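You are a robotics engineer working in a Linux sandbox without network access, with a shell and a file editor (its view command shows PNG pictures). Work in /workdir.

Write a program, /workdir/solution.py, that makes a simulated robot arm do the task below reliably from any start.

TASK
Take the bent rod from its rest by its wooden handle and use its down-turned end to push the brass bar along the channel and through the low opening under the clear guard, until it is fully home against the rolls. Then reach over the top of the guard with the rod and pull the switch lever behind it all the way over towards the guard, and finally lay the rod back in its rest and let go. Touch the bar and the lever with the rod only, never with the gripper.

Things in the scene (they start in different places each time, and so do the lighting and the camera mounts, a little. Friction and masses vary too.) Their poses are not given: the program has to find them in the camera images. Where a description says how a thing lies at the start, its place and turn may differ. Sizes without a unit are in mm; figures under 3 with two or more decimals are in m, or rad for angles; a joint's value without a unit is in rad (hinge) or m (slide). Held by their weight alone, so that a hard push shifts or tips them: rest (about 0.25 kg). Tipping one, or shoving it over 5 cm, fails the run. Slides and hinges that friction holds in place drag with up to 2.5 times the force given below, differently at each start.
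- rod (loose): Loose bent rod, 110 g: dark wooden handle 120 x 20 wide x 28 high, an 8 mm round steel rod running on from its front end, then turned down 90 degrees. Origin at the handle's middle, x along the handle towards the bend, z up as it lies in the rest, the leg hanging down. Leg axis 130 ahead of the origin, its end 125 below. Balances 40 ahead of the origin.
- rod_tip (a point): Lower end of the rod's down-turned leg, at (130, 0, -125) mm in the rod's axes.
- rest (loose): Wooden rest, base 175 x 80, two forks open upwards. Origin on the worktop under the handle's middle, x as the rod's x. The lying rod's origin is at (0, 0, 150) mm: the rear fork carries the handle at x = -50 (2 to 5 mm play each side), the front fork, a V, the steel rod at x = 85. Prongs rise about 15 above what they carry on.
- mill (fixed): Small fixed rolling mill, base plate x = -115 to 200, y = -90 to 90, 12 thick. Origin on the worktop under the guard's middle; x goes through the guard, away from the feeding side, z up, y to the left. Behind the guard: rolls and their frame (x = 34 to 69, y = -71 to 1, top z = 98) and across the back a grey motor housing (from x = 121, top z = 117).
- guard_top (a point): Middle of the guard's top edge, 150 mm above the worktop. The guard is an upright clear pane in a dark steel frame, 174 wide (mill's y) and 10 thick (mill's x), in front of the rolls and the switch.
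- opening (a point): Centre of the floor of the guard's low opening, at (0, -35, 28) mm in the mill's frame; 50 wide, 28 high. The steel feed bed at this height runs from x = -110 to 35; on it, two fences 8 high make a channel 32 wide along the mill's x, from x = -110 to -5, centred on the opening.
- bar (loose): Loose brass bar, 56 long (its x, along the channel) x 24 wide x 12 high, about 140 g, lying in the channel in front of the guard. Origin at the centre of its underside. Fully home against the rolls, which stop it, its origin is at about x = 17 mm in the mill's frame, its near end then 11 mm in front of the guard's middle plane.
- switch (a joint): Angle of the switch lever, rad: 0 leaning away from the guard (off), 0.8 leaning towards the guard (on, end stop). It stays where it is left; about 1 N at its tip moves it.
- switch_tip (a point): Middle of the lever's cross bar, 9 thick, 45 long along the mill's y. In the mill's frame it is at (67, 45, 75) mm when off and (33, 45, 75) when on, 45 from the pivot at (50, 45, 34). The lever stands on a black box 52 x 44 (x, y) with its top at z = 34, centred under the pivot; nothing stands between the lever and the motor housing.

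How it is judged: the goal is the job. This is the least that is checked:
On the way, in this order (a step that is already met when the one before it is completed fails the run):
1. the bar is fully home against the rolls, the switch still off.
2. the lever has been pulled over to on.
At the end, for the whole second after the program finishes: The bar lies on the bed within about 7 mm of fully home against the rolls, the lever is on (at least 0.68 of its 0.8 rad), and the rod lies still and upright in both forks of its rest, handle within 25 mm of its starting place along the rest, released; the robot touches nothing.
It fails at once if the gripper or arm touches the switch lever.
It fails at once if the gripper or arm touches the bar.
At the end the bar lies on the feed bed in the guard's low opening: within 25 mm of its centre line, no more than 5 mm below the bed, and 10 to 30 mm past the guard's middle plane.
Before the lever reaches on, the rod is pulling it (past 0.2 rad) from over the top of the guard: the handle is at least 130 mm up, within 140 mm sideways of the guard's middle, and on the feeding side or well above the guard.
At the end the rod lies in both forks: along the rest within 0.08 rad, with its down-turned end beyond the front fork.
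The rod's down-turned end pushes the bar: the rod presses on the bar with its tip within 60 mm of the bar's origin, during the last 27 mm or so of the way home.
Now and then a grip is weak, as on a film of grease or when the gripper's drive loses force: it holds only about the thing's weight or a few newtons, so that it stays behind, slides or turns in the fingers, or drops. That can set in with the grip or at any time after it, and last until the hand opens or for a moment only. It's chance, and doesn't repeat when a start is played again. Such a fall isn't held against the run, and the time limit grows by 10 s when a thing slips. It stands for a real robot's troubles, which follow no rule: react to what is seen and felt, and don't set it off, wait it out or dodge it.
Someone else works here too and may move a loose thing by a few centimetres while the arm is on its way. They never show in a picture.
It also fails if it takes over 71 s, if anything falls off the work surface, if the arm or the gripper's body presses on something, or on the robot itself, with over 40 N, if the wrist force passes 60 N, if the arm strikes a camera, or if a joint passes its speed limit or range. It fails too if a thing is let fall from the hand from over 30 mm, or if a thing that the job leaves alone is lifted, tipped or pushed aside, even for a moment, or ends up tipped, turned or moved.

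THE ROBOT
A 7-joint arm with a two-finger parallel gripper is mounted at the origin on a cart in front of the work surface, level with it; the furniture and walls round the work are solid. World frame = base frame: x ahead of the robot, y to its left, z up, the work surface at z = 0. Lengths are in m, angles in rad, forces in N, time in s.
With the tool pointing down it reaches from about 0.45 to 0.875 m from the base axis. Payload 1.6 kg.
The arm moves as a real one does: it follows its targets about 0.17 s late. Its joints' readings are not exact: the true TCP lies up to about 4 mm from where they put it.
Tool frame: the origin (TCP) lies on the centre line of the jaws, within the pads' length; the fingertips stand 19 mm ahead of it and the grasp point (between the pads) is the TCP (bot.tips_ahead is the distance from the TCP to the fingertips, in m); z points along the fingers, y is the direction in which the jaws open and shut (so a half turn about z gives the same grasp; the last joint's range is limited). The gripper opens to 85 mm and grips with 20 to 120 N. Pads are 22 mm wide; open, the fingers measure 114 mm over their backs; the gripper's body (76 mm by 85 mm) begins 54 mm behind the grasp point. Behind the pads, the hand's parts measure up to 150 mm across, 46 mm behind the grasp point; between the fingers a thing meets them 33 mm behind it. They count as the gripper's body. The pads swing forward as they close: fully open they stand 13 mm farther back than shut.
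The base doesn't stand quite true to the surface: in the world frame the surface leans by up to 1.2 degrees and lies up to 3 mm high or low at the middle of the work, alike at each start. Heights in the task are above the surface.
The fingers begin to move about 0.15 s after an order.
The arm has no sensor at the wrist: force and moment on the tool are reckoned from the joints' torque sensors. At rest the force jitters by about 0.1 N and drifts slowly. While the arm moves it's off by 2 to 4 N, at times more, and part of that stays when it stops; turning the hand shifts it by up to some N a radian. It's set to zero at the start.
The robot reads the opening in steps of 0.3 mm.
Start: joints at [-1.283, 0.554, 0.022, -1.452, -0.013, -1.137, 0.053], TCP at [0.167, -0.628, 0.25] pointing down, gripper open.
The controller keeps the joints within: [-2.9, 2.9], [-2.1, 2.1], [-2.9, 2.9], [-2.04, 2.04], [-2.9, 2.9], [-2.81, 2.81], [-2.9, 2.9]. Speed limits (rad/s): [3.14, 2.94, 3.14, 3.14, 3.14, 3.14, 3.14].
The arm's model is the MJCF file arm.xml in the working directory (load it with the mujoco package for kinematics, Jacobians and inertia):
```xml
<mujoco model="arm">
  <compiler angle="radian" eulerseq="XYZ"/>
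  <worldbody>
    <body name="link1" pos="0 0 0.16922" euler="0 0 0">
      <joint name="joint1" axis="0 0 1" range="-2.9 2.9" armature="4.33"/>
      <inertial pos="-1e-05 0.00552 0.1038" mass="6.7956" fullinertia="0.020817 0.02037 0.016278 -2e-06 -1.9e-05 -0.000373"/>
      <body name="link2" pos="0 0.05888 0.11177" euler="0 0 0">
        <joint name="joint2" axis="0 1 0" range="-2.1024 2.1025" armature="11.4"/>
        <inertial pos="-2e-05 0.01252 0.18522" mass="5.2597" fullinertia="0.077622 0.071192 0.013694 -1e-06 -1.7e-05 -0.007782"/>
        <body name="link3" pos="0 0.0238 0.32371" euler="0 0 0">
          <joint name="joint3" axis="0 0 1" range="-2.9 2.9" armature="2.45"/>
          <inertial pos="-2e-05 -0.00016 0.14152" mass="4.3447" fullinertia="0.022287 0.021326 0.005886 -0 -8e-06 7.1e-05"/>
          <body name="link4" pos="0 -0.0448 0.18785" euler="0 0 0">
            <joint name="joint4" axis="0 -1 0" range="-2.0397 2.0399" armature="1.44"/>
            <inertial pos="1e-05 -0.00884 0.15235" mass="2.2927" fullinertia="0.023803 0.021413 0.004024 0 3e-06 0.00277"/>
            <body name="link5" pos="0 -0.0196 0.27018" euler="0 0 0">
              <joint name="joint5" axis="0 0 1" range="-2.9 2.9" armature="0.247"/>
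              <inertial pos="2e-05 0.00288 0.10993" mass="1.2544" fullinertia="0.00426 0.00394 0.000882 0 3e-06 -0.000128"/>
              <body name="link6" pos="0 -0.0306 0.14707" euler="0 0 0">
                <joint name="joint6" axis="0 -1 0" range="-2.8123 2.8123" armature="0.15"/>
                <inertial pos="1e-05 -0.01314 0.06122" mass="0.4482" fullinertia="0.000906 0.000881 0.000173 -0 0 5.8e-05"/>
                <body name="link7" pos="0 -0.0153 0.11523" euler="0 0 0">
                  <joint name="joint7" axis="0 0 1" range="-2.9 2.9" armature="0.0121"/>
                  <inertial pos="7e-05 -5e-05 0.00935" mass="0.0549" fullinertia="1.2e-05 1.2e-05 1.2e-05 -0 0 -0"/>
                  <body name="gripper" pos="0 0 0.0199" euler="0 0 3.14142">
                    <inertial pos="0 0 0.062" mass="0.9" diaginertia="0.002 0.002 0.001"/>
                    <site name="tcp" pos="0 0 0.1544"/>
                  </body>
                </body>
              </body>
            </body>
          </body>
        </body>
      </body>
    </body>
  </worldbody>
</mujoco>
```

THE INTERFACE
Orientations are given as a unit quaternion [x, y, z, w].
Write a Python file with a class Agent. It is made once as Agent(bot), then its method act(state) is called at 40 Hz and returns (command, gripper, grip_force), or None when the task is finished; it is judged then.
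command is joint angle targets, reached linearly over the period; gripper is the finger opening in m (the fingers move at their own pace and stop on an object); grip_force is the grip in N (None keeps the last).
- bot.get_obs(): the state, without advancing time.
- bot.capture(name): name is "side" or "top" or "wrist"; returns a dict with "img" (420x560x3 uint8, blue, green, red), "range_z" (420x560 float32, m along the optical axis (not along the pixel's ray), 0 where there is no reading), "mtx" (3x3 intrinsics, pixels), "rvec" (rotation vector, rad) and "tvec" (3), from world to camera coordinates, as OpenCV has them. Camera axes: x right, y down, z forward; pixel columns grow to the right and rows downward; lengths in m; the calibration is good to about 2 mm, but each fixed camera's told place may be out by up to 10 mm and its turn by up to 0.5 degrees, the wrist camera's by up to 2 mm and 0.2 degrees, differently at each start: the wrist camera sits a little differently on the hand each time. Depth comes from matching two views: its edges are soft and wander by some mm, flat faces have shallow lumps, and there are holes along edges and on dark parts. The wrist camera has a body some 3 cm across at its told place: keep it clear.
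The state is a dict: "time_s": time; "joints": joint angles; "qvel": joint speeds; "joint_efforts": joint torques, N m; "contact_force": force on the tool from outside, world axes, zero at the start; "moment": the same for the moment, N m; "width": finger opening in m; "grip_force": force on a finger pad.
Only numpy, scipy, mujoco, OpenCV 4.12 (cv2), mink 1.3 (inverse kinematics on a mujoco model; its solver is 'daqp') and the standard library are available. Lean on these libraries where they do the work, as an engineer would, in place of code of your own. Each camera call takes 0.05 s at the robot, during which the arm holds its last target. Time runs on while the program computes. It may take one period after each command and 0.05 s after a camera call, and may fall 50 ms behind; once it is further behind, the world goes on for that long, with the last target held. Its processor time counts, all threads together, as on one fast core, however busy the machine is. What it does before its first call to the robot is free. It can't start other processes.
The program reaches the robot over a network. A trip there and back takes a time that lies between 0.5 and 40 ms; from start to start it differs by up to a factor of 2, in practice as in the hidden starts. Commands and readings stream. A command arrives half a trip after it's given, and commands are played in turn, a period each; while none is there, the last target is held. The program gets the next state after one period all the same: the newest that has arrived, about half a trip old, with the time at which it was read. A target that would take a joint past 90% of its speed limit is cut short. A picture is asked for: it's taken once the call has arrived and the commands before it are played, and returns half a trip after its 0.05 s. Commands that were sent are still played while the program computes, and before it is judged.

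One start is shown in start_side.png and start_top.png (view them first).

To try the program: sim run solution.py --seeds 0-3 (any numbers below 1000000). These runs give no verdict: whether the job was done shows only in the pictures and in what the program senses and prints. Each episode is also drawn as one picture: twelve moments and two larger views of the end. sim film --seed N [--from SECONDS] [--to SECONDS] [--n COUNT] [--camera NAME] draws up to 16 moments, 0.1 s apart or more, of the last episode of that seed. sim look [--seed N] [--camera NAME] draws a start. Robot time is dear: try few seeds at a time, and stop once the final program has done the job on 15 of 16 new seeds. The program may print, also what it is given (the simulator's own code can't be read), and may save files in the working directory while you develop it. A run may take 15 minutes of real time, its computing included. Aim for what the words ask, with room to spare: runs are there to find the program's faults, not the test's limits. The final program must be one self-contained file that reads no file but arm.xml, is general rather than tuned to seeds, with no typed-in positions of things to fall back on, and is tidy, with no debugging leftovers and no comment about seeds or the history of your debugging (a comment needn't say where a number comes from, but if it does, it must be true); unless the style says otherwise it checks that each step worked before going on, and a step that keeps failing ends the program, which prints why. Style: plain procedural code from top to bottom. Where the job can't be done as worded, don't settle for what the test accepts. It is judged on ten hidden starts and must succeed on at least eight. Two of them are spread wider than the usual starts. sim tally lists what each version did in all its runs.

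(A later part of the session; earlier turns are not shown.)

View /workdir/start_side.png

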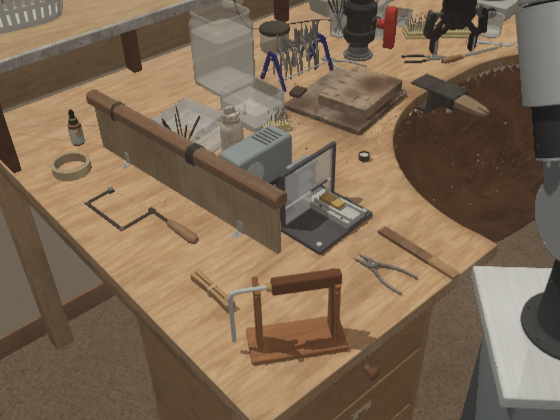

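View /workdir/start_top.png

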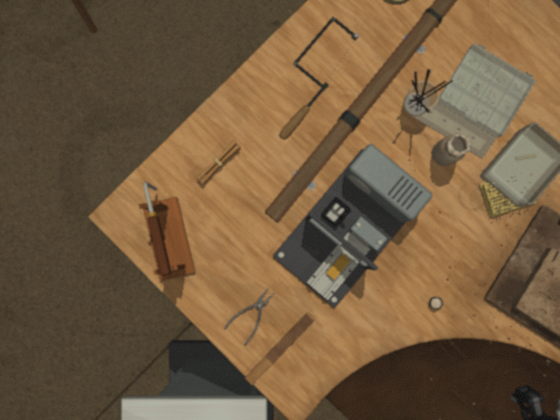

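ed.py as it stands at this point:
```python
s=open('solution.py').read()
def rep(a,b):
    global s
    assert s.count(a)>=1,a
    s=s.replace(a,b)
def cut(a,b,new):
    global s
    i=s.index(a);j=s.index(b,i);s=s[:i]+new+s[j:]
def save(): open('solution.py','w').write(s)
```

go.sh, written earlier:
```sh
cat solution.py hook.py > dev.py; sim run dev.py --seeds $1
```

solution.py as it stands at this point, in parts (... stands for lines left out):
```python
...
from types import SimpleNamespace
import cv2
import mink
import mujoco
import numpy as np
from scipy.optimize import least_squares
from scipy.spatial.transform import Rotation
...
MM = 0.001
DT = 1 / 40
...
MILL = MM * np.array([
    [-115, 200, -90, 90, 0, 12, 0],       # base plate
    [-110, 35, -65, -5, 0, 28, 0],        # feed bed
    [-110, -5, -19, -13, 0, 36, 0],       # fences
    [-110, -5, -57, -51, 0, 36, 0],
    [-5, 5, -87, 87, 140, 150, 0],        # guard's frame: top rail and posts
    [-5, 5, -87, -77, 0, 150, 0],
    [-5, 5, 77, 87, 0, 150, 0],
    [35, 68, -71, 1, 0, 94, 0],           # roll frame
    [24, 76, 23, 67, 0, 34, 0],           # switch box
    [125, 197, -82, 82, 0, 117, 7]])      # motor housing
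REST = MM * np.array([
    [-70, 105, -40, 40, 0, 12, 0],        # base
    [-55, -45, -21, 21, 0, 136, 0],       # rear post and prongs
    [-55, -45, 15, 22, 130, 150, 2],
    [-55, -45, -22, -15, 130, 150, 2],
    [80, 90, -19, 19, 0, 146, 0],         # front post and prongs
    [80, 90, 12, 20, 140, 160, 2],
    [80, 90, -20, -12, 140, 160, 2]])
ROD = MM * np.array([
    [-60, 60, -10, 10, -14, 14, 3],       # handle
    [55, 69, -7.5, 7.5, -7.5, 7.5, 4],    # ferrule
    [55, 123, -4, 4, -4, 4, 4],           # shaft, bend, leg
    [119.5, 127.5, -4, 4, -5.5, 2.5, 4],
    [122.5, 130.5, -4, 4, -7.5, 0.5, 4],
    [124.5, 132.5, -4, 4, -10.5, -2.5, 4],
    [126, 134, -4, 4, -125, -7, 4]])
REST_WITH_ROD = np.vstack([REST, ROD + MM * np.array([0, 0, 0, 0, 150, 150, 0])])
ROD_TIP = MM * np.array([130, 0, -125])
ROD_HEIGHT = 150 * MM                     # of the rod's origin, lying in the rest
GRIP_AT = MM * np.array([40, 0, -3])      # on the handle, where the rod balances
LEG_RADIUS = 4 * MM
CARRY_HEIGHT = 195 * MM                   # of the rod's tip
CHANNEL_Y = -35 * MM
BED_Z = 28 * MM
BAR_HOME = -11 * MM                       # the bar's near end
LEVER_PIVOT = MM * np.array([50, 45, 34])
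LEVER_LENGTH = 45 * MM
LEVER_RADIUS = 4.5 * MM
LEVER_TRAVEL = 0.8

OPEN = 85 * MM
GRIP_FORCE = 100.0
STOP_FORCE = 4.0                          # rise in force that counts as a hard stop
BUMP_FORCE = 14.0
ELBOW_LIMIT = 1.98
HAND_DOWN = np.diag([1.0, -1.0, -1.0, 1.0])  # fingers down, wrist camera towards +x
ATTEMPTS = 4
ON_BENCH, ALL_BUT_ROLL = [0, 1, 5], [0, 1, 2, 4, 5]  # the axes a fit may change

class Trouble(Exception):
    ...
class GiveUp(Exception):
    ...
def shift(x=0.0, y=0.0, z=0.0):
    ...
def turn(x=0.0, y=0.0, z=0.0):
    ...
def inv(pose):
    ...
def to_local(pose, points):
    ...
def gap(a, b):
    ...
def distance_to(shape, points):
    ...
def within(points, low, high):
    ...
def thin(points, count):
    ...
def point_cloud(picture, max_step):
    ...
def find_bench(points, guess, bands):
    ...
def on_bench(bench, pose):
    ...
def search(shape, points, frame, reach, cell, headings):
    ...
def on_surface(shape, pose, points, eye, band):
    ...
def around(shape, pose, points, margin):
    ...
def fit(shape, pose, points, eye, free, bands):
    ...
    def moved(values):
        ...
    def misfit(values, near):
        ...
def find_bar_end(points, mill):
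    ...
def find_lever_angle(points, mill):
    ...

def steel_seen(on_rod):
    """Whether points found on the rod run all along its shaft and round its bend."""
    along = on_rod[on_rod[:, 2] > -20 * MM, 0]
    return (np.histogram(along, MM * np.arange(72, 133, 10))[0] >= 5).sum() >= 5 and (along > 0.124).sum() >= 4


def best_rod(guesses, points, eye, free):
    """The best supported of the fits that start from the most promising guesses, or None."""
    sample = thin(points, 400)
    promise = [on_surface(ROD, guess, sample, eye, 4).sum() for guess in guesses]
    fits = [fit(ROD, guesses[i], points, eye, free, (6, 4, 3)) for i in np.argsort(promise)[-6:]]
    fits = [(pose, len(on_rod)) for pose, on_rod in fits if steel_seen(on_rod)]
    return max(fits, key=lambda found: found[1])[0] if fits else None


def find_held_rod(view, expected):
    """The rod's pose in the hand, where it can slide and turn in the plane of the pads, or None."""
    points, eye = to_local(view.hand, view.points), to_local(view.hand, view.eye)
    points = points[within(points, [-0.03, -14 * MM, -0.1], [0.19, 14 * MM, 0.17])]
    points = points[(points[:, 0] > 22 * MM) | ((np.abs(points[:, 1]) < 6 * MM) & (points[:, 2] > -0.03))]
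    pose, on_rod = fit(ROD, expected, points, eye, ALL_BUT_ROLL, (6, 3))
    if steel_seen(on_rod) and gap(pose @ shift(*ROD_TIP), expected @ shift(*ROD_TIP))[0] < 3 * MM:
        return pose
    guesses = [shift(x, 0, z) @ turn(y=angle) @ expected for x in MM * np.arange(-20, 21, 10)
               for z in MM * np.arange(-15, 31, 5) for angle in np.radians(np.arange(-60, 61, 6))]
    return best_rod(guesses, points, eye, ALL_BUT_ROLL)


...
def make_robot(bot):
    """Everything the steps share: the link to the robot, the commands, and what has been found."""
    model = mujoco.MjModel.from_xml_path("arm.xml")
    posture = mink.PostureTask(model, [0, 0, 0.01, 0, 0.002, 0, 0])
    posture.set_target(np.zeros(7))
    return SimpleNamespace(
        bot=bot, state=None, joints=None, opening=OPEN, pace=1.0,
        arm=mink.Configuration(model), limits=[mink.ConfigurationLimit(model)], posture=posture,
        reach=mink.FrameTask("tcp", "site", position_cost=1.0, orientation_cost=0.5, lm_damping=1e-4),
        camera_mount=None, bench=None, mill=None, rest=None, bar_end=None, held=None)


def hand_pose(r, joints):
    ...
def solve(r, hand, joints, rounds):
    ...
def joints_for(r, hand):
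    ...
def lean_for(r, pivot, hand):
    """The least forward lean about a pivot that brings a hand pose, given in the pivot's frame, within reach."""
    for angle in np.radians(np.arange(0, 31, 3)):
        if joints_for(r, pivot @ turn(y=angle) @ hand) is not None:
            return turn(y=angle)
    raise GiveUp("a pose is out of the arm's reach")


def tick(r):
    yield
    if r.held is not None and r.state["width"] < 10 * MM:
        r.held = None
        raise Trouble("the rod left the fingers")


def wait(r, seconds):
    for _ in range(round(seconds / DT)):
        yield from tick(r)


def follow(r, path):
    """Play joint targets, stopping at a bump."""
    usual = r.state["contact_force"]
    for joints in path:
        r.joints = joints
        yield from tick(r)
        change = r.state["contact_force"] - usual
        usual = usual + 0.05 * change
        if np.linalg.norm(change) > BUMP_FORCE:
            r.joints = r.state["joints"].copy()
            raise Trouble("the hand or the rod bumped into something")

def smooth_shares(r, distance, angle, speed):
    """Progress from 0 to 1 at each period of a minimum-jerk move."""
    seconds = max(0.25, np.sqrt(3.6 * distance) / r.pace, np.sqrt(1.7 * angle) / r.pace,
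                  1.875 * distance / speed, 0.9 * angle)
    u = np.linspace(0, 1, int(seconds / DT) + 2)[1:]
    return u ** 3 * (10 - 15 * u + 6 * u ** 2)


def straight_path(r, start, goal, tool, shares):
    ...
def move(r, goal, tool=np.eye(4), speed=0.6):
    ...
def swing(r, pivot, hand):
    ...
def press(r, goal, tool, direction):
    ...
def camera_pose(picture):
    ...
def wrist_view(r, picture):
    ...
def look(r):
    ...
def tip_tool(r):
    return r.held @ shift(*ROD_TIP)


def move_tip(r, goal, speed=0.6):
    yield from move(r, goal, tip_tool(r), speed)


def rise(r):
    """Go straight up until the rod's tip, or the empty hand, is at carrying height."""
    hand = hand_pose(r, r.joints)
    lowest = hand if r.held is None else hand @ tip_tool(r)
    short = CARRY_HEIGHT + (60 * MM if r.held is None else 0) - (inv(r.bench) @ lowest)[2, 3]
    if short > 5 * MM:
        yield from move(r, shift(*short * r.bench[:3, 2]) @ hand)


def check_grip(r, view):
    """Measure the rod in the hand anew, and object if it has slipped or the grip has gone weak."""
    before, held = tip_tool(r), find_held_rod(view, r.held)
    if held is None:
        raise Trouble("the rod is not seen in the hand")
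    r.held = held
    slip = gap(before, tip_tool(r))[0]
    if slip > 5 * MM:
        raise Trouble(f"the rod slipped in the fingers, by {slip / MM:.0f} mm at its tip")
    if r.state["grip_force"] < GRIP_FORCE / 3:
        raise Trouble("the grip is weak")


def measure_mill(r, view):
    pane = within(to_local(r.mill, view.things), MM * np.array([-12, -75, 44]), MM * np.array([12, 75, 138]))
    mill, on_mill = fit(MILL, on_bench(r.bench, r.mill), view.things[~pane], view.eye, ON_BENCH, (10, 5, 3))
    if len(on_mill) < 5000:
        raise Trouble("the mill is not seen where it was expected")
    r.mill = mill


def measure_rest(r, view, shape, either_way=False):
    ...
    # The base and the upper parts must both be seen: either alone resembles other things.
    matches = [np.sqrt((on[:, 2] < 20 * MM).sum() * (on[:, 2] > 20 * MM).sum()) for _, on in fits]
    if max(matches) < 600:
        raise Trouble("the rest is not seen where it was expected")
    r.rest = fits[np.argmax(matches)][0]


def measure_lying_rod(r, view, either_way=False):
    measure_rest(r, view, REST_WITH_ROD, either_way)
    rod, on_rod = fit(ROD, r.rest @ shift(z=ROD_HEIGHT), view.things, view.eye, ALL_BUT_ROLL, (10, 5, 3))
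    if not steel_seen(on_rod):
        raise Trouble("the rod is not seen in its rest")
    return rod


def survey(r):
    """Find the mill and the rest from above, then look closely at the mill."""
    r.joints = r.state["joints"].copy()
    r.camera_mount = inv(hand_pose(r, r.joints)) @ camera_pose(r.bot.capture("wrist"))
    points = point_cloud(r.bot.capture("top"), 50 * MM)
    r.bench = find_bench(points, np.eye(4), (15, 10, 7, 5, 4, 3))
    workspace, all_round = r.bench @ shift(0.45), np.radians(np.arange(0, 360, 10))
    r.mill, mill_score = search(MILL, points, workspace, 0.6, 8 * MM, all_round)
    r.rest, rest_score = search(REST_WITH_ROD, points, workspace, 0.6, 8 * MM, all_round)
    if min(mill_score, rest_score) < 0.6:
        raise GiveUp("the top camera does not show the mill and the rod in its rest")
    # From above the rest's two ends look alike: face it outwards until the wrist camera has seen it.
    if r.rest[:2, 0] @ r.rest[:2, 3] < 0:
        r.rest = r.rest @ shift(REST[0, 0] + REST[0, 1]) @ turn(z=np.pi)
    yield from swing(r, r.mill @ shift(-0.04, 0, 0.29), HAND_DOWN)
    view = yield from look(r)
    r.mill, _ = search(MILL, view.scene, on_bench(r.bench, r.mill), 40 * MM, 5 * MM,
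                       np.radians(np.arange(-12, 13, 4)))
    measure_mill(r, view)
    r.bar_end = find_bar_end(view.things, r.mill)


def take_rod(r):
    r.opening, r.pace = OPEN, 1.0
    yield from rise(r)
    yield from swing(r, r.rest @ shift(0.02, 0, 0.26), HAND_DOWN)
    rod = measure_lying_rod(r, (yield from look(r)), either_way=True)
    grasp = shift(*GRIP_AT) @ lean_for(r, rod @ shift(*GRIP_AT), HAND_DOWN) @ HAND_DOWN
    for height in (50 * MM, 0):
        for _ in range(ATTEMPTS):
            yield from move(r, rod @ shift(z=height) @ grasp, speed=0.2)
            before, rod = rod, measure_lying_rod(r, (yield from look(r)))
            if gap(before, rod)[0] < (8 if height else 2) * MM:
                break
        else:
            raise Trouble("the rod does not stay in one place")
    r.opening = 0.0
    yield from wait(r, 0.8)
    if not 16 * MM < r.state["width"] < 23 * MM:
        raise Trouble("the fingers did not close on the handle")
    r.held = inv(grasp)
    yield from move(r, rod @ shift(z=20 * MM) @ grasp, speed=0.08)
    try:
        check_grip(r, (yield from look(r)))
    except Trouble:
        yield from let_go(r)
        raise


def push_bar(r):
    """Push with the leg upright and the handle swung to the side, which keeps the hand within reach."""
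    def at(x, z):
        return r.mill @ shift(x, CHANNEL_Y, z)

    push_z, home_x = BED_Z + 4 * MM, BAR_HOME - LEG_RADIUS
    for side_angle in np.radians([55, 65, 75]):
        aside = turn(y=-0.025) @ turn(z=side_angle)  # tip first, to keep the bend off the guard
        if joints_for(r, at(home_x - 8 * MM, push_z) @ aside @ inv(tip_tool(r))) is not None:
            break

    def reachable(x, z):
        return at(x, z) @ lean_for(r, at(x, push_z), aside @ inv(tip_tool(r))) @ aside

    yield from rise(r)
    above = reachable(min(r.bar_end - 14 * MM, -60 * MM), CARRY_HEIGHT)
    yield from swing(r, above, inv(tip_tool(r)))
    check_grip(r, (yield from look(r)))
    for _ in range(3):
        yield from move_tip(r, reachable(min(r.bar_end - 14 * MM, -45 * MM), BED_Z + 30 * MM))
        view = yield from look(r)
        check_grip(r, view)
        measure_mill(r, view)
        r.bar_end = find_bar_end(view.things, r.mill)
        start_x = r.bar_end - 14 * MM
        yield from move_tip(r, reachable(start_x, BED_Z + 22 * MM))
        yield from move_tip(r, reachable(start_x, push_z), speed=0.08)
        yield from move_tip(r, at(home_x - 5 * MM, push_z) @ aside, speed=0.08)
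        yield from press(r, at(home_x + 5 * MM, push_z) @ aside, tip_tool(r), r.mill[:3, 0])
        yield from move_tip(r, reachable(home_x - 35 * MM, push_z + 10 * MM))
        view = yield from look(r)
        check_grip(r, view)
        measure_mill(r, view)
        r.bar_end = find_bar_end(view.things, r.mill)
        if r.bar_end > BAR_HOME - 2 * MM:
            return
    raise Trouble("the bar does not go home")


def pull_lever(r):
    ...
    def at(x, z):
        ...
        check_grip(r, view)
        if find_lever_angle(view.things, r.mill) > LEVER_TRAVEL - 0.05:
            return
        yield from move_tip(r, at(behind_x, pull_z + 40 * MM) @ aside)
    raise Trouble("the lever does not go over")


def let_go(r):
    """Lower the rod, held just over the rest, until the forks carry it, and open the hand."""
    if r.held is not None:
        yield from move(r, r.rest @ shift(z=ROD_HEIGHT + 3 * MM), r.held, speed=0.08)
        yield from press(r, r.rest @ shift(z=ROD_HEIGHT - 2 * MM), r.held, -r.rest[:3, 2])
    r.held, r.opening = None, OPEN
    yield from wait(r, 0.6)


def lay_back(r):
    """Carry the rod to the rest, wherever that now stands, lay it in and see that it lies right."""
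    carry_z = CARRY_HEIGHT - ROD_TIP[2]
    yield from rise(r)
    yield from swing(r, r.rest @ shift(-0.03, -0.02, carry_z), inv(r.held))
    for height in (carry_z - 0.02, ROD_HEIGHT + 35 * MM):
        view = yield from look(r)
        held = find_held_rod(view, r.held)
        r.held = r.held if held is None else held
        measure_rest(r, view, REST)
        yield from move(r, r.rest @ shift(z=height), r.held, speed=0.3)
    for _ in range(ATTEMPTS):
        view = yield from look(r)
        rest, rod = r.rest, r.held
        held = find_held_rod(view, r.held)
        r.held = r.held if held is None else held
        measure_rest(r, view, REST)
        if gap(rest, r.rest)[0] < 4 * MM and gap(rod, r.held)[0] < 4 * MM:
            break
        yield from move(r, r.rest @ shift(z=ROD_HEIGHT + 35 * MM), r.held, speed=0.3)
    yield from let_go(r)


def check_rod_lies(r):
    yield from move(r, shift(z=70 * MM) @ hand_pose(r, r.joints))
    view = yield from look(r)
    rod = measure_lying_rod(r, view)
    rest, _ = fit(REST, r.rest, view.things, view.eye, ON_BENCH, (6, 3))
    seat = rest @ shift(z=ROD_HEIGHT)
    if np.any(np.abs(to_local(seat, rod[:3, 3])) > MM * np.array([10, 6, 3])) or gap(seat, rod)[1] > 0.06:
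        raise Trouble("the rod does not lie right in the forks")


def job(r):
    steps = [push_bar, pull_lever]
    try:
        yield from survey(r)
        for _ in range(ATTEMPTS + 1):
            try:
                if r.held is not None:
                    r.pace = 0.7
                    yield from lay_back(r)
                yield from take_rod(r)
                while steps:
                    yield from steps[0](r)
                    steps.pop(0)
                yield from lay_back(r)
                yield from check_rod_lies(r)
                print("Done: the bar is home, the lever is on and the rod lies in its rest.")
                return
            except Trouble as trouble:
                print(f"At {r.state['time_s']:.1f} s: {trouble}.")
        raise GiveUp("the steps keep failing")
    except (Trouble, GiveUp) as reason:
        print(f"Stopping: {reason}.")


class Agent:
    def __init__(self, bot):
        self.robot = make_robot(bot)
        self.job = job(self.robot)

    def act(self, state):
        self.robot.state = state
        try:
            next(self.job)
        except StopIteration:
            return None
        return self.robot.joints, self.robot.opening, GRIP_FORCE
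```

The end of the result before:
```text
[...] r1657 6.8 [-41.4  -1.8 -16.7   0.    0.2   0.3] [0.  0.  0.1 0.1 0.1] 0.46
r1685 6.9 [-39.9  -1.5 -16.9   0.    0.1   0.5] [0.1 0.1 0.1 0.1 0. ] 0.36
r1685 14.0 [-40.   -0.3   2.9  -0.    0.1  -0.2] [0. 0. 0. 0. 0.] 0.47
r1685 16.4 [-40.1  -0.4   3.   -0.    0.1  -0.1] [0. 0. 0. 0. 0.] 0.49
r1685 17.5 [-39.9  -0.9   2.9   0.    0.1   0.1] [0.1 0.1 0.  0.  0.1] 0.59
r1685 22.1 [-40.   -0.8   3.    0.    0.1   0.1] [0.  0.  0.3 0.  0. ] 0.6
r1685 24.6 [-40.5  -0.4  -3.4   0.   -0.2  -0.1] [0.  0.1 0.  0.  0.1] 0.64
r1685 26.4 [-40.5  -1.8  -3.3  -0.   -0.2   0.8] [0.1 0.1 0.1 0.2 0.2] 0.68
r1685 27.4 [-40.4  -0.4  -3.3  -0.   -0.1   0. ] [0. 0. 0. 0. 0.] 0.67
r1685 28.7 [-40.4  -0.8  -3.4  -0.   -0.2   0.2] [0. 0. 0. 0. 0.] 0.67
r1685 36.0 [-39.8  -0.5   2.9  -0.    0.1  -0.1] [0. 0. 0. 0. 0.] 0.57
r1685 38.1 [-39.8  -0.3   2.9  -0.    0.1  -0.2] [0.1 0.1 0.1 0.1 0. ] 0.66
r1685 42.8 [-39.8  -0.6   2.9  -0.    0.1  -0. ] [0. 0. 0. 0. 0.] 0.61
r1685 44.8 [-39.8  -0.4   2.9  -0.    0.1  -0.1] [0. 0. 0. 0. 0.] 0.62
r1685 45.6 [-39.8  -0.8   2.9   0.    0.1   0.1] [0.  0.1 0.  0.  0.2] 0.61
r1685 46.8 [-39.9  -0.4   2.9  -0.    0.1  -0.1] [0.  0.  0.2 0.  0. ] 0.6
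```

```bash
cd /workdir; mv d/r* old/; cat > drop1.py <<'E'

def _slot():
    for i in range(999):
        try: _os.close(_os.open(f'd/slot{i}',_os.O_CREAT|_os.O_EXCL));return i
        except FileExistsError: pass
_T=[8.2,12.8,16.4,19.8,23.4,9.8][_slot()%6]
_job=job
def job(r):
    g=_job(r)
    while r.state is None or r.state['time_s']<_T:
        next(g);yield
    print('drop at',_T);r.held=None;r.opening=.023
    yield from wait(r,.6)
    yield from rise(r);r.opening=OPEN
    h=hand_pose(r,r.joints);p=h[:3,3]
    yield from swing(r,shift(p[0],p[1],.36)@turn(z=np.arctan2(p[1],p[0])),HAND_DOWN)
    yield from look(r)
E
cat solution.py hook.py drop1.py > dev.py; sim run dev.py --seeds 20-25; python - <<'E'
import pickle,numpy as np,cv2,glob
o=[]
for f in sorted(glob.glob('d/r*.pkl')):
    caps,log=pickle.load(open(f,'rb'));im=caps[-1][1]['img'].copy();cv2.putText(im,f,(5,20),0,.7,(0,255,0),2);o.append(im)
p=[cv2.imread(f)[675:,600:] for f in sorted(glob.glob('pics/film_*_2[0-5].png'))]
p=[cv2.resize(x,(560,420)) for x in p]
cv2.imwrite('m.png',np.vstack([np.hstack(x) for x in (o[:3],o[3:],p[:3],p[3:])]))
E
```

View /workdir/m.png

```text
seed 20: ran (19.97 s, 0.68 s of it while the program computed)
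  peaks (forces smoothed over 0.04 s; joint_speed as a share of its limit): {'wrist_N': 5.1, 'joint_speed': 0.46}
  printed:
    drop at 16.4
    rec d/r1927 end 18.5917 min grip 97.3973536491394
seed 21: ran (11.15 s, 0.56 s of it while the program computed)
  peaks (forces smoothed over 0.04 s; joint_speed as a share of its limit): {'wrist_N': 4.32, 'joint_speed': 0.36}
  printed:
    drop at 8.2
    rec d/r1929 end 9.7667 min grip 97.41514563560486
seed 22: ran (15.97 s, 0.66 s of it while the program computed)
  peaks (forces smoothed over 0.04 s; joint_speed as a share of its limit): {'wrist_N': 4.31, 'joint_speed': 0.46}
  printed:
    At 9.6 s: the grip is weak.
    drop at 12.8
    rec d/r1932 end 14.575 min grip 21.148408949375153
seed 23: ran (23.22 s, 0.63 s of it while the program computed)
  peaks (forces smoothed over 0.04 s; joint_speed as a share of its limit): {'wrist_N': 5.8, 'joint_speed': 0.46}
  printed:
    drop at 19.8
    rec d/r1934 end 21.8167 min grip 97.33004093170166
seed 24: ran (26.13 s, 0.72 s of it while the program computed)
  peaks (forces smoothed over 0.04 s; joint_speed as a share of its limit): {'wrist_N': 7.16, 'joint_speed': 0.47}
  printed:
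    drop at 23.4
    rec d/r1963 end 24.7417 min grip 97.28147864341736
seed 25: ran (13.88 s, 0.45 s of it while the program computed)
  peaks (forces smoothed over 0.04 s; joint_speed as a share of its limit): {'wrist_N': 8.07, 'joint_speed': 0.41}
  printed:
    drop at 9.8
    rec d/r1972 end 12.5083 min grip 97.15912342071533
seed 20 drawn, picture: /workdir/pics/film_29_20.png
seed 21 drawn, picture: /workdir/pics/film_29_21.png
seed 22 drawn, picture: /workdir/pics/film_29_22.png
seed 23 drawn, picture: /workdir/pics/film_29_23.png
seed 24 drawn, picture: /workdir/pics/film_29_24.png
seed 25 drawn, picture: /workdir/pics/film_29_25.png
6 run
```

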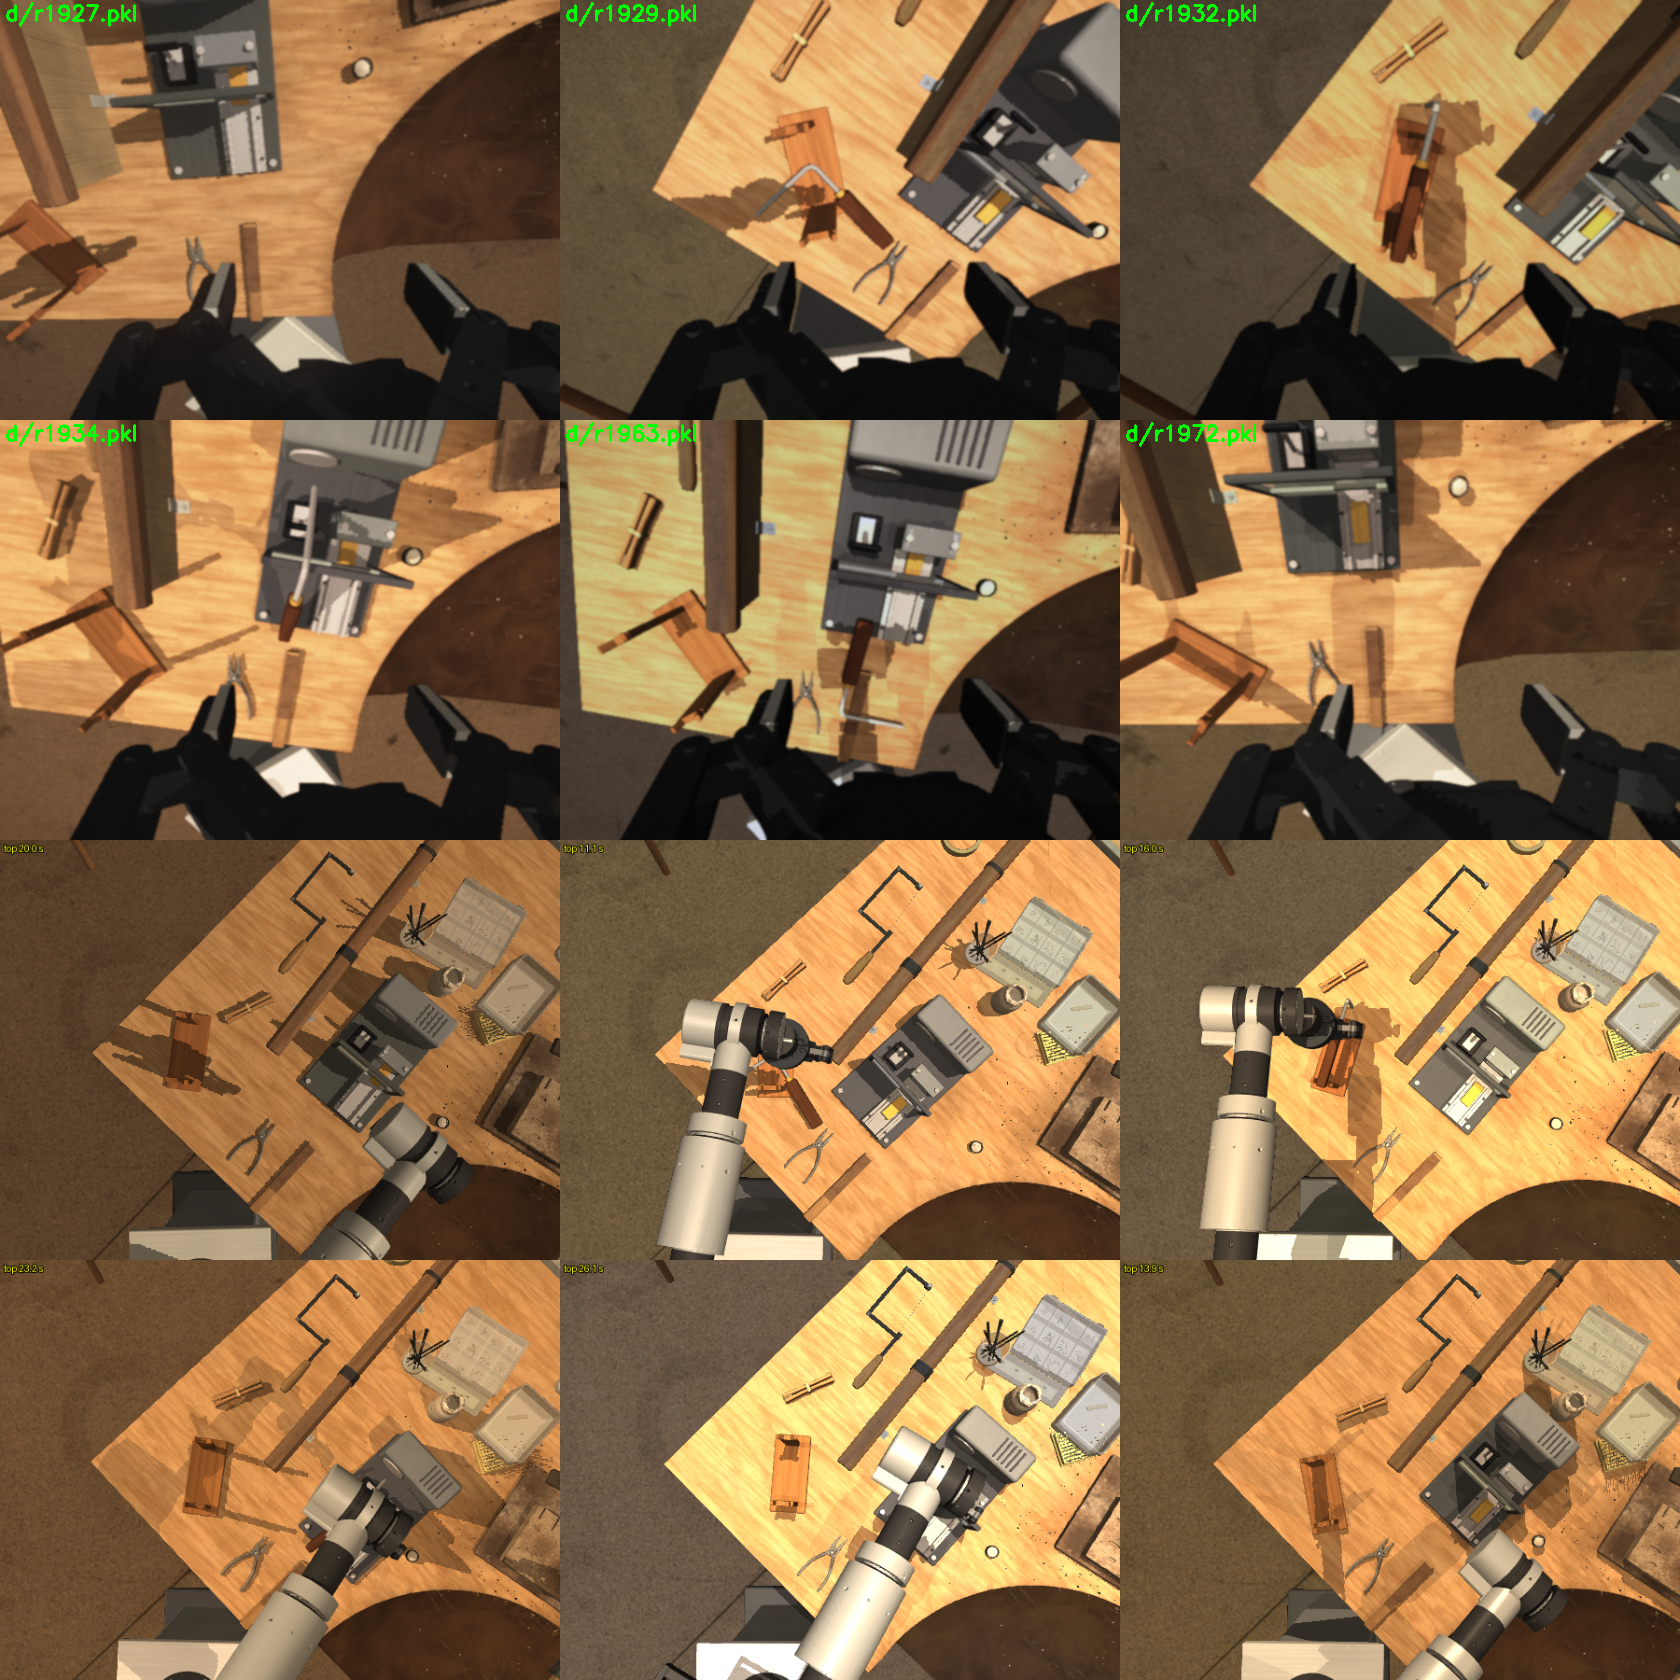

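```bash
cd /workdir; python - <<'E'
from ed import *
rep("GRIP_FORCE = 100.0\n","GRIP_FORCE, MAX_GRIP_FORCE = 100.0, 120.0\n")
rep("opening=OPEN, pace=1.0,","opening=OPEN, grip_trusted=False,")
cut("def tick(r)","def wait(",'''def tick(r):
    """Let one period pass, watching the grip."""
    yield
    if r.held is None:
        return
    if r.state["width"] < 10 * MM:
        r.held, r.grip_trusted = None, False
        raise Trouble("the rod dropped out of the fingers")
    if r.grip_trusted and r.state["grip_force"] < GRIP_FORCE / 2:
        r.grip_trusted = False
        raise Trouble("the grip went weak")


def in_doubt(r):
    """Whether the rod is held in a grip that may not last: it is then squeezed harder and moved gently."""
    return r.held is not None and not r.grip_trusted


''')
rep('''    seconds = max(0.25, np.sqrt(3.6 * distance) / r.pace, np.sqrt(1.7 * angle) / r.pace,
                  1.875 * distance / speed, 0.9 * angle)''','''    ramp = np.sqrt(max(3.6 * distance, 1.7 * angle)) * (1.6 if in_doubt(r) else 1.0)
    seconds = max(0.25, ramp, 1.875 * distance / speed, 0.9 * angle)''')
cut("def rise(r)","def measure_mill",'''def rise(r):
    """Go straight up until the rod's tip is at carrying height, or the empty hand well above that."""
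    hand = hand_pose(r, r.joints)
    lowest = hand @ (shift(z=60 * MM) if r.held is None else tip_tool(r))
    short = CARRY_HEIGHT - to_local(r.bench, lowest[:3, 3])[2]
    if short > 5 * MM:
        yield from move(r, shift(*short * r.bench[:3, 2]) @ hand)


def measure_grip(r, view):
    """Measure the rod in the hand anew; returns how far its tip has moved there."""
    before, held = tip_tool(r), find_held_rod(view, r.held)
    if held is None:
        raise Trouble("the rod is not seen in the hand")
    r.held = held
    return gap(before, tip_tool(r))[0]


def check_grip(r, view):
    slip = measure_grip(r, view)
    if slip > 6 * MM:
        r.grip_trusted = False
        raise Trouble(f"the rod slipped in the fingers, by {slip / MM:.0f} mm at its tip")


''')
cut("def measure_lying_rod","def survey",'''def measure_lying_rod(r, view, either_way=False):
    measure_rest(r, view, REST_WITH_ROD, either_way)
    guesses = [r.rest @ shift(x, 0, ROD_HEIGHT) for x in MM * np.arange(-30, 31, 6)]
    rod = best_rod(guesses, around(ROD, guesses[5], view.things, 30 * MM), view.eye, 2)
    if rod is None:
        raise Trouble("the rod is not seen in its rest")
    return rod


''')
rep("def best_rod(guesses, points, eye, free):","def best_rod(guesses, points, eye, count):")
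rep("points, eye, free, (6, 4, 3)) for i in np.argsort(promise)[-6:]]","points, eye, ALL_BUT_ROLL, (6, 4, 3)) for i in np.argsort(promise)[-count:]]")
rep("best_rod(guesses, points, eye, ALL_BUT_ROLL)","best_rod(guesses, points, eye, 6)")
cut("def take_rod","    grasp = shift",'''def look_into_rest(r):
    """Take the empty hand over the rest; returns the rod's pose and the view."""
    yield from rise(r)
    r.opening = OPEN
    yield from swing(r, r.rest @ shift(0.02, 0, 0.26), HAND_DOWN)
    view = yield from look(r)
    return measure_lying_rod(r, view, either_way=True), view


def take_rod(r):
    rod, _ = yield from look_into_rest(r)
''')
cut('''    if not 16 * MM < r.state''',"def push_bar",'''    if not 16 * MM < r.state["width"] < 23 * MM or r.state["grip_force"] < GRIP_FORCE / 2:
        yield from let_go(r)
        raise Trouble("the fingers did not close firmly on the handle")
    r.held, r.grip_trusted = inv(grasp), True
    yield from move(r, rod @ shift(z=20 * MM) @ grasp, speed=0.08)
    check_grip(r, (yield from look(r)))


''')
cut("def let_go","class Agent",'''def let_go(r):
    r.held, r.grip_trusted, r.opening = None, False, OPEN
    yield from wait(r, 0.6)


def lay_back(r):
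    """Carry the rod to the rest, wherever that now stands, and lower it until the forks carry it."""
    def off_seat():
        rod = to_local(r.rest, (hand_pose(r, r.joints) @ r.held)[:3, 3])
        return np.hypot(rod[0], rod[1]), rod[2] - ROD_HEIGHT

    def observe():
        view = yield from look(r)
        slip, before = measure_grip(r, view), r.rest
        measure_rest(r, view, REST)
        return max(slip, gap(before, r.rest)[0])

    def over_seat(height):
        return r.rest @ shift(z=ROD_HEIGHT + height)

    if in_doubt(r):
        measure_grip(r, (yield from look(r)))
    if off_seat()[0] > 20 * MM:
        carry = CARRY_HEIGHT - ROD_TIP[2] - ROD_HEIGHT
        yield from rise(r)
        yield from swing(r, over_seat(carry) @ shift(-0.03, -0.02), inv(r.held))
        yield from observe()
        yield from move(r, over_seat(carry - 20 * MM), r.held)
    for _ in range(ATTEMPTS):
        if off_seat()[1] > 15 * MM:
            yield from move(r, over_seat(min(off_seat()[1], 35 * MM)), r.held, speed=0.3)
        if (yield from observe()) < 4 * MM:
            break
    yield from move(r, over_seat(3 * MM), r.held, speed=0.08)
    yield from press(r, over_seat(-2 * MM), r.held, -r.rest[:3, 2])
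    yield from let_go(r)


def rod_lies_right(r):
    rod, view = yield from look_into_rest(r)
    seat = fit(REST, r.rest, view.things, view.eye, ON_BENCH, (6, 3))[0] @ shift(z=ROD_HEIGHT)
    return np.all(np.abs(to_local(seat, rod[:3, 3])) < MM * np.array([10, 6, 3])) and gap(seat, rod)[1] < 0.06


def job(r):
    """After any trouble the rod goes back into its rest and is gripped afresh for the steps still to do."""
    steps = [push_bar, pull_lever]
    try:
        yield from survey(r)
        for _ in range(2 * ATTEMPTS):
            try:
                if r.held is not None:
                    yield from lay_back(r)
                if not steps and (yield from rod_lies_right(r)):
                    print("Done: the bar is home, the lever is on and the rod lies in its rest.")
                    return
                yield from take_rod(r)
                while steps:
                    yield from steps[0](r)
                    steps.pop(0)
            except Trouble as trouble:
                print(f"At {r.state['time_s']:.1f} s: {trouble}.")
        raise GiveUp("the steps keep failing")
    except (Trouble, GiveUp) as reason:
        print(f"Stopping: {reason}.")


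''')
rep("self.robot.opening, GRIP_FORCE","self.robot.opening, MAX_GRIP_FORCE if in_doubt(self.robot) else GRIP_FORCE")
save()
E
cat > mv.py <<'E'
import pickle,glob,sys,numpy as np
for f in sys.argv[1:]:
    caps,log=pickle.load(open(f,'rb'));R=[(t,k['rest'][:2,3]+.017*k['rest'][:2,0]) for n,c,t,k in caps if k['rest'] is not None]
    print(f,[(round(R[i][0],1),int(np.linalg.norm(R[i+1][1]-R[i][1])*1000)) for i in range(len(R)-1) if np.linalg.norm(R[i+1][1]-R[i][1])>.004])
E
python mv.py old/r*.pkl d/r*.pkl; mkdir -p drops; mv d/r* drops/
cat > sm.sh <<'E'
for f in d/r*.txt; do echo $f $(grep -E "press|lever|bar_end" $f | cut -d' ' -f2- | sed -E 's/([0-9]\.[0-9]{2})[0-9]*/\1/g; s/find_//') '|' $(grep lying $f | tail -1); done; python mv.py d/r*.pkl
E
bash go.sh 30-37 | grep -v -E "drawn|printed"; bash sm.sh
```

```text
old/r1462.pkl [(3.2, 15)]
old/r1464.pkl [(3.3, 11)]
old/r1465.pkl [(3.0, 12)]
old/r1468.pkl [(3.3, 8)]
old/r1495.pkl [(26.1, 74), (29.0, 73), (32.2, 69), (35.6, 69), (38.9, 70), (42.3, 70), (45.5, 72), (48.8, 71)]
old/r1497.pkl []
old/r1657.pkl []
old/r1685.pkl [(3.1, 4)]
old/r1688.pkl []
old/r1690.pkl [(3.1, 13)]
old/r1692.pkl [(3.1, 4)]
old/r1725.pkl [(3.0, 14)]
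old/r1729.pkl [(3.4, 11)]
old/r1732.pkl [(3.1, 13)]
d/r1927.pkl [(3.3, 8)]
d/r1929.pkl [(3.2, 10)]
d/r1932.pkl [(3.2, 4)]
d/r1934.pkl [(3.2, 7)]
d/r1963.pkl [(3.2, 17)]
d/r1972.pkl [(3.2, 15)]
seed 30: ran (31.72 s, 1.0 s of it while the program computed)
  peaks (forces smoothed over 0.04 s; joint_speed as a share of its limit): {'wrist_N': 7.4, 'joint_speed': 0.47}
    Done: the bar is home, the lever is on and the rod lies in its rest.
    rec d/r2063 end 30.075 min grip 97.23377108573914
seed 31: ran (31.15 s, 1.0 s of it while the program computed)
  peaks (forces smoothed over 0.04 s; joint_speed as a share of its limit): {'wrist_N': 8.26, 'joint_speed': 0.46}
    Done: the bar is home, the lever is on and the rod lies in its rest.
    rec d/r2064 end 29.5667 min grip 97.36642599105835
seed 32: ran (31.48 s, 1.18 s of it while the program computed)
  peaks (forces smoothed over 0.04 s; joint_speed as a share of its limit): {'wrist_N': 7.19, 'joint_speed': 0.46}
    Done: the bar is home, the lever is on and the rod lies in its rest.
    rec d/r2067 end 29.8583 min grip 97.42194056510925
seed 33: ran (31.72 s, 1.12 s of it while the program computed)
  peaks (forces smoothed over 0.04 s; joint_speed as a share of its limit): {'wrist_N': 7.43, 'joint_speed': 0.51}
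    Done: the bar is home, the lever is on and the rod lies in its rest.
    rec d/r2070 end 30.1083 min grip 97.3246693611145
seed 34: ran (30.93 s, 1.14 s of it while the program computed)
  peaks (forces smoothed over 0.04 s; joint_speed as a share of its limit): {'wrist_N': 8.95, 'joint_speed': 0.47}
    Done: the bar is home, the lever is on and the rod lies in its rest.
    rec d/r2097 end 29.3083 min grip 97.2325336933136
seed 35: ran (31.56 s, 1.07 s of it while the program computed)
  peaks (forces smoothed over 0.04 s; joint_speed as a share of its limit): {'wrist_N': 7.56, 'joint_speed': 0.52}
    Done: the bar is home, the lever is on and the rod lies in its rest.
    rec d/r2100 end 29.95 min grip 97.44008660316467
seed 36: ran (30.85 s, 0.84 s of it while the program computed)
  peaks (forces smoothed over 0.04 s; joint_speed as a share of its limit): {'wrist_N': 7.1, 'joint_speed': 0.47}
    Done: the bar is home, the lever is on and the rod lies in its rest.
    rec d/r2103 end 29.25 min grip 97.3031759262085
seed 37: ran (31.88 s, 1.24 s of it while the program computed)
  peaks (forces smoothed over 0.04 s; joint_speed as a share of its limit): {'wrist_N': 7.42, 'joint_speed': 0.47}
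    Done: the bar is home, the lever is on and the rod lies in its rest.
    rec d/r2116 end 30.1667 min grip 97.21551418304443
8 run
d/r2063.txt bar_end -64.5 bar_end -63.0 press left 2.70 F 3.92 bar_end -11.2 press left 2.69 F 4.91 lever_angle 0.80 press left 0.86 F 6.94 | 30.1 measure_lying_rod [ 0.1 -0.4 149.1 0. 0.1 0.7]
d/r2064.txt bar_end -68.0 bar_end -64.7 press left 4.39 F 4.48 bar_end -12.0 press left 2.86 F 3.51 lever_angle 0.77 press left 1.88 F 5.94 | 29.6 measure_lying_rod [ 0.3 -0.2 150. -0. 0.1 -0. ]
d/r2067.txt bar_end -69.2 bar_end -64.0 press left 3.85 F 2.99 bar_end -10.2 press left 2.82 F 5.17 lever_angle 0.79 press left 2.42 F 5.83 | 29.9 measure_lying_rod [ 0.5 -0.9 150.3 0. 0.1 0.4]
d/r2070.txt bar_end -65.9 bar_end -64.7 press left 3.68 F 4.04 bar_end -11.0 press left 2.25 F 4.28 lever_angle 0.8 press left 1.72 F 7.77 | 30.1 measure_lying_rod [ 0.2 -0.2 149.8 0. 0.1 0. ]
d/r2097.txt bar_end -69.4 bar_end -66.0 press left 3.96 F 5.07 bar_end -10.5 press left 2.72 F 3.02 lever_angle 0.8 press left 1.70 F 5.58 | 29.3 measure_lying_rod [ -0.5 -0.8 149.8 0. 0.1 0.5]
d/r2100.txt bar_end -74.5 bar_end -69.0 press left 3.47 F 4.36 bar_end -11.9 press left 2.93 F 4.74 lever_angle 0.78 press left 3.28 F 6.94 | 29.9 measure_lying_rod [ 0.9 0. 151.1 -0. 0.1 -0.2]
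d/r2103.txt bar_end -67.2 bar_end -64.0 press left 3.72 F 5.06 bar_end -11.2 press left 2.04 F 1.22 lever_angle 0.79 press left 2.33 F 5.58 | 29.2 measure_lying_rod [ 1. -0.7 150.3 0. 0.2 0.2]
d/r2116.txt bar_end -69.2 bar_end -67.7 press left 3.38 F 4.01 bar_end -11.2 press left 2.71 F 4.09 lever_angle 0.81 press left 0.61 F 7.04 | 30.2 measure_lying_rod [ -0.6 -1.3 148.9 0. 0.1 1.2]
d/r2063.pkl [(3.3, 15)]
d/r2064.pkl [(3.2, 10)]
d/r2067.pkl [(3.4, 21)]
d/r2070.pkl []
d/r2097.pkl [(3.1, 14)]
d/r2100.pkl []
d/r2103.pkl [(3.0, 10)]
d/r2116.pkl [(3.3, 5)]
```

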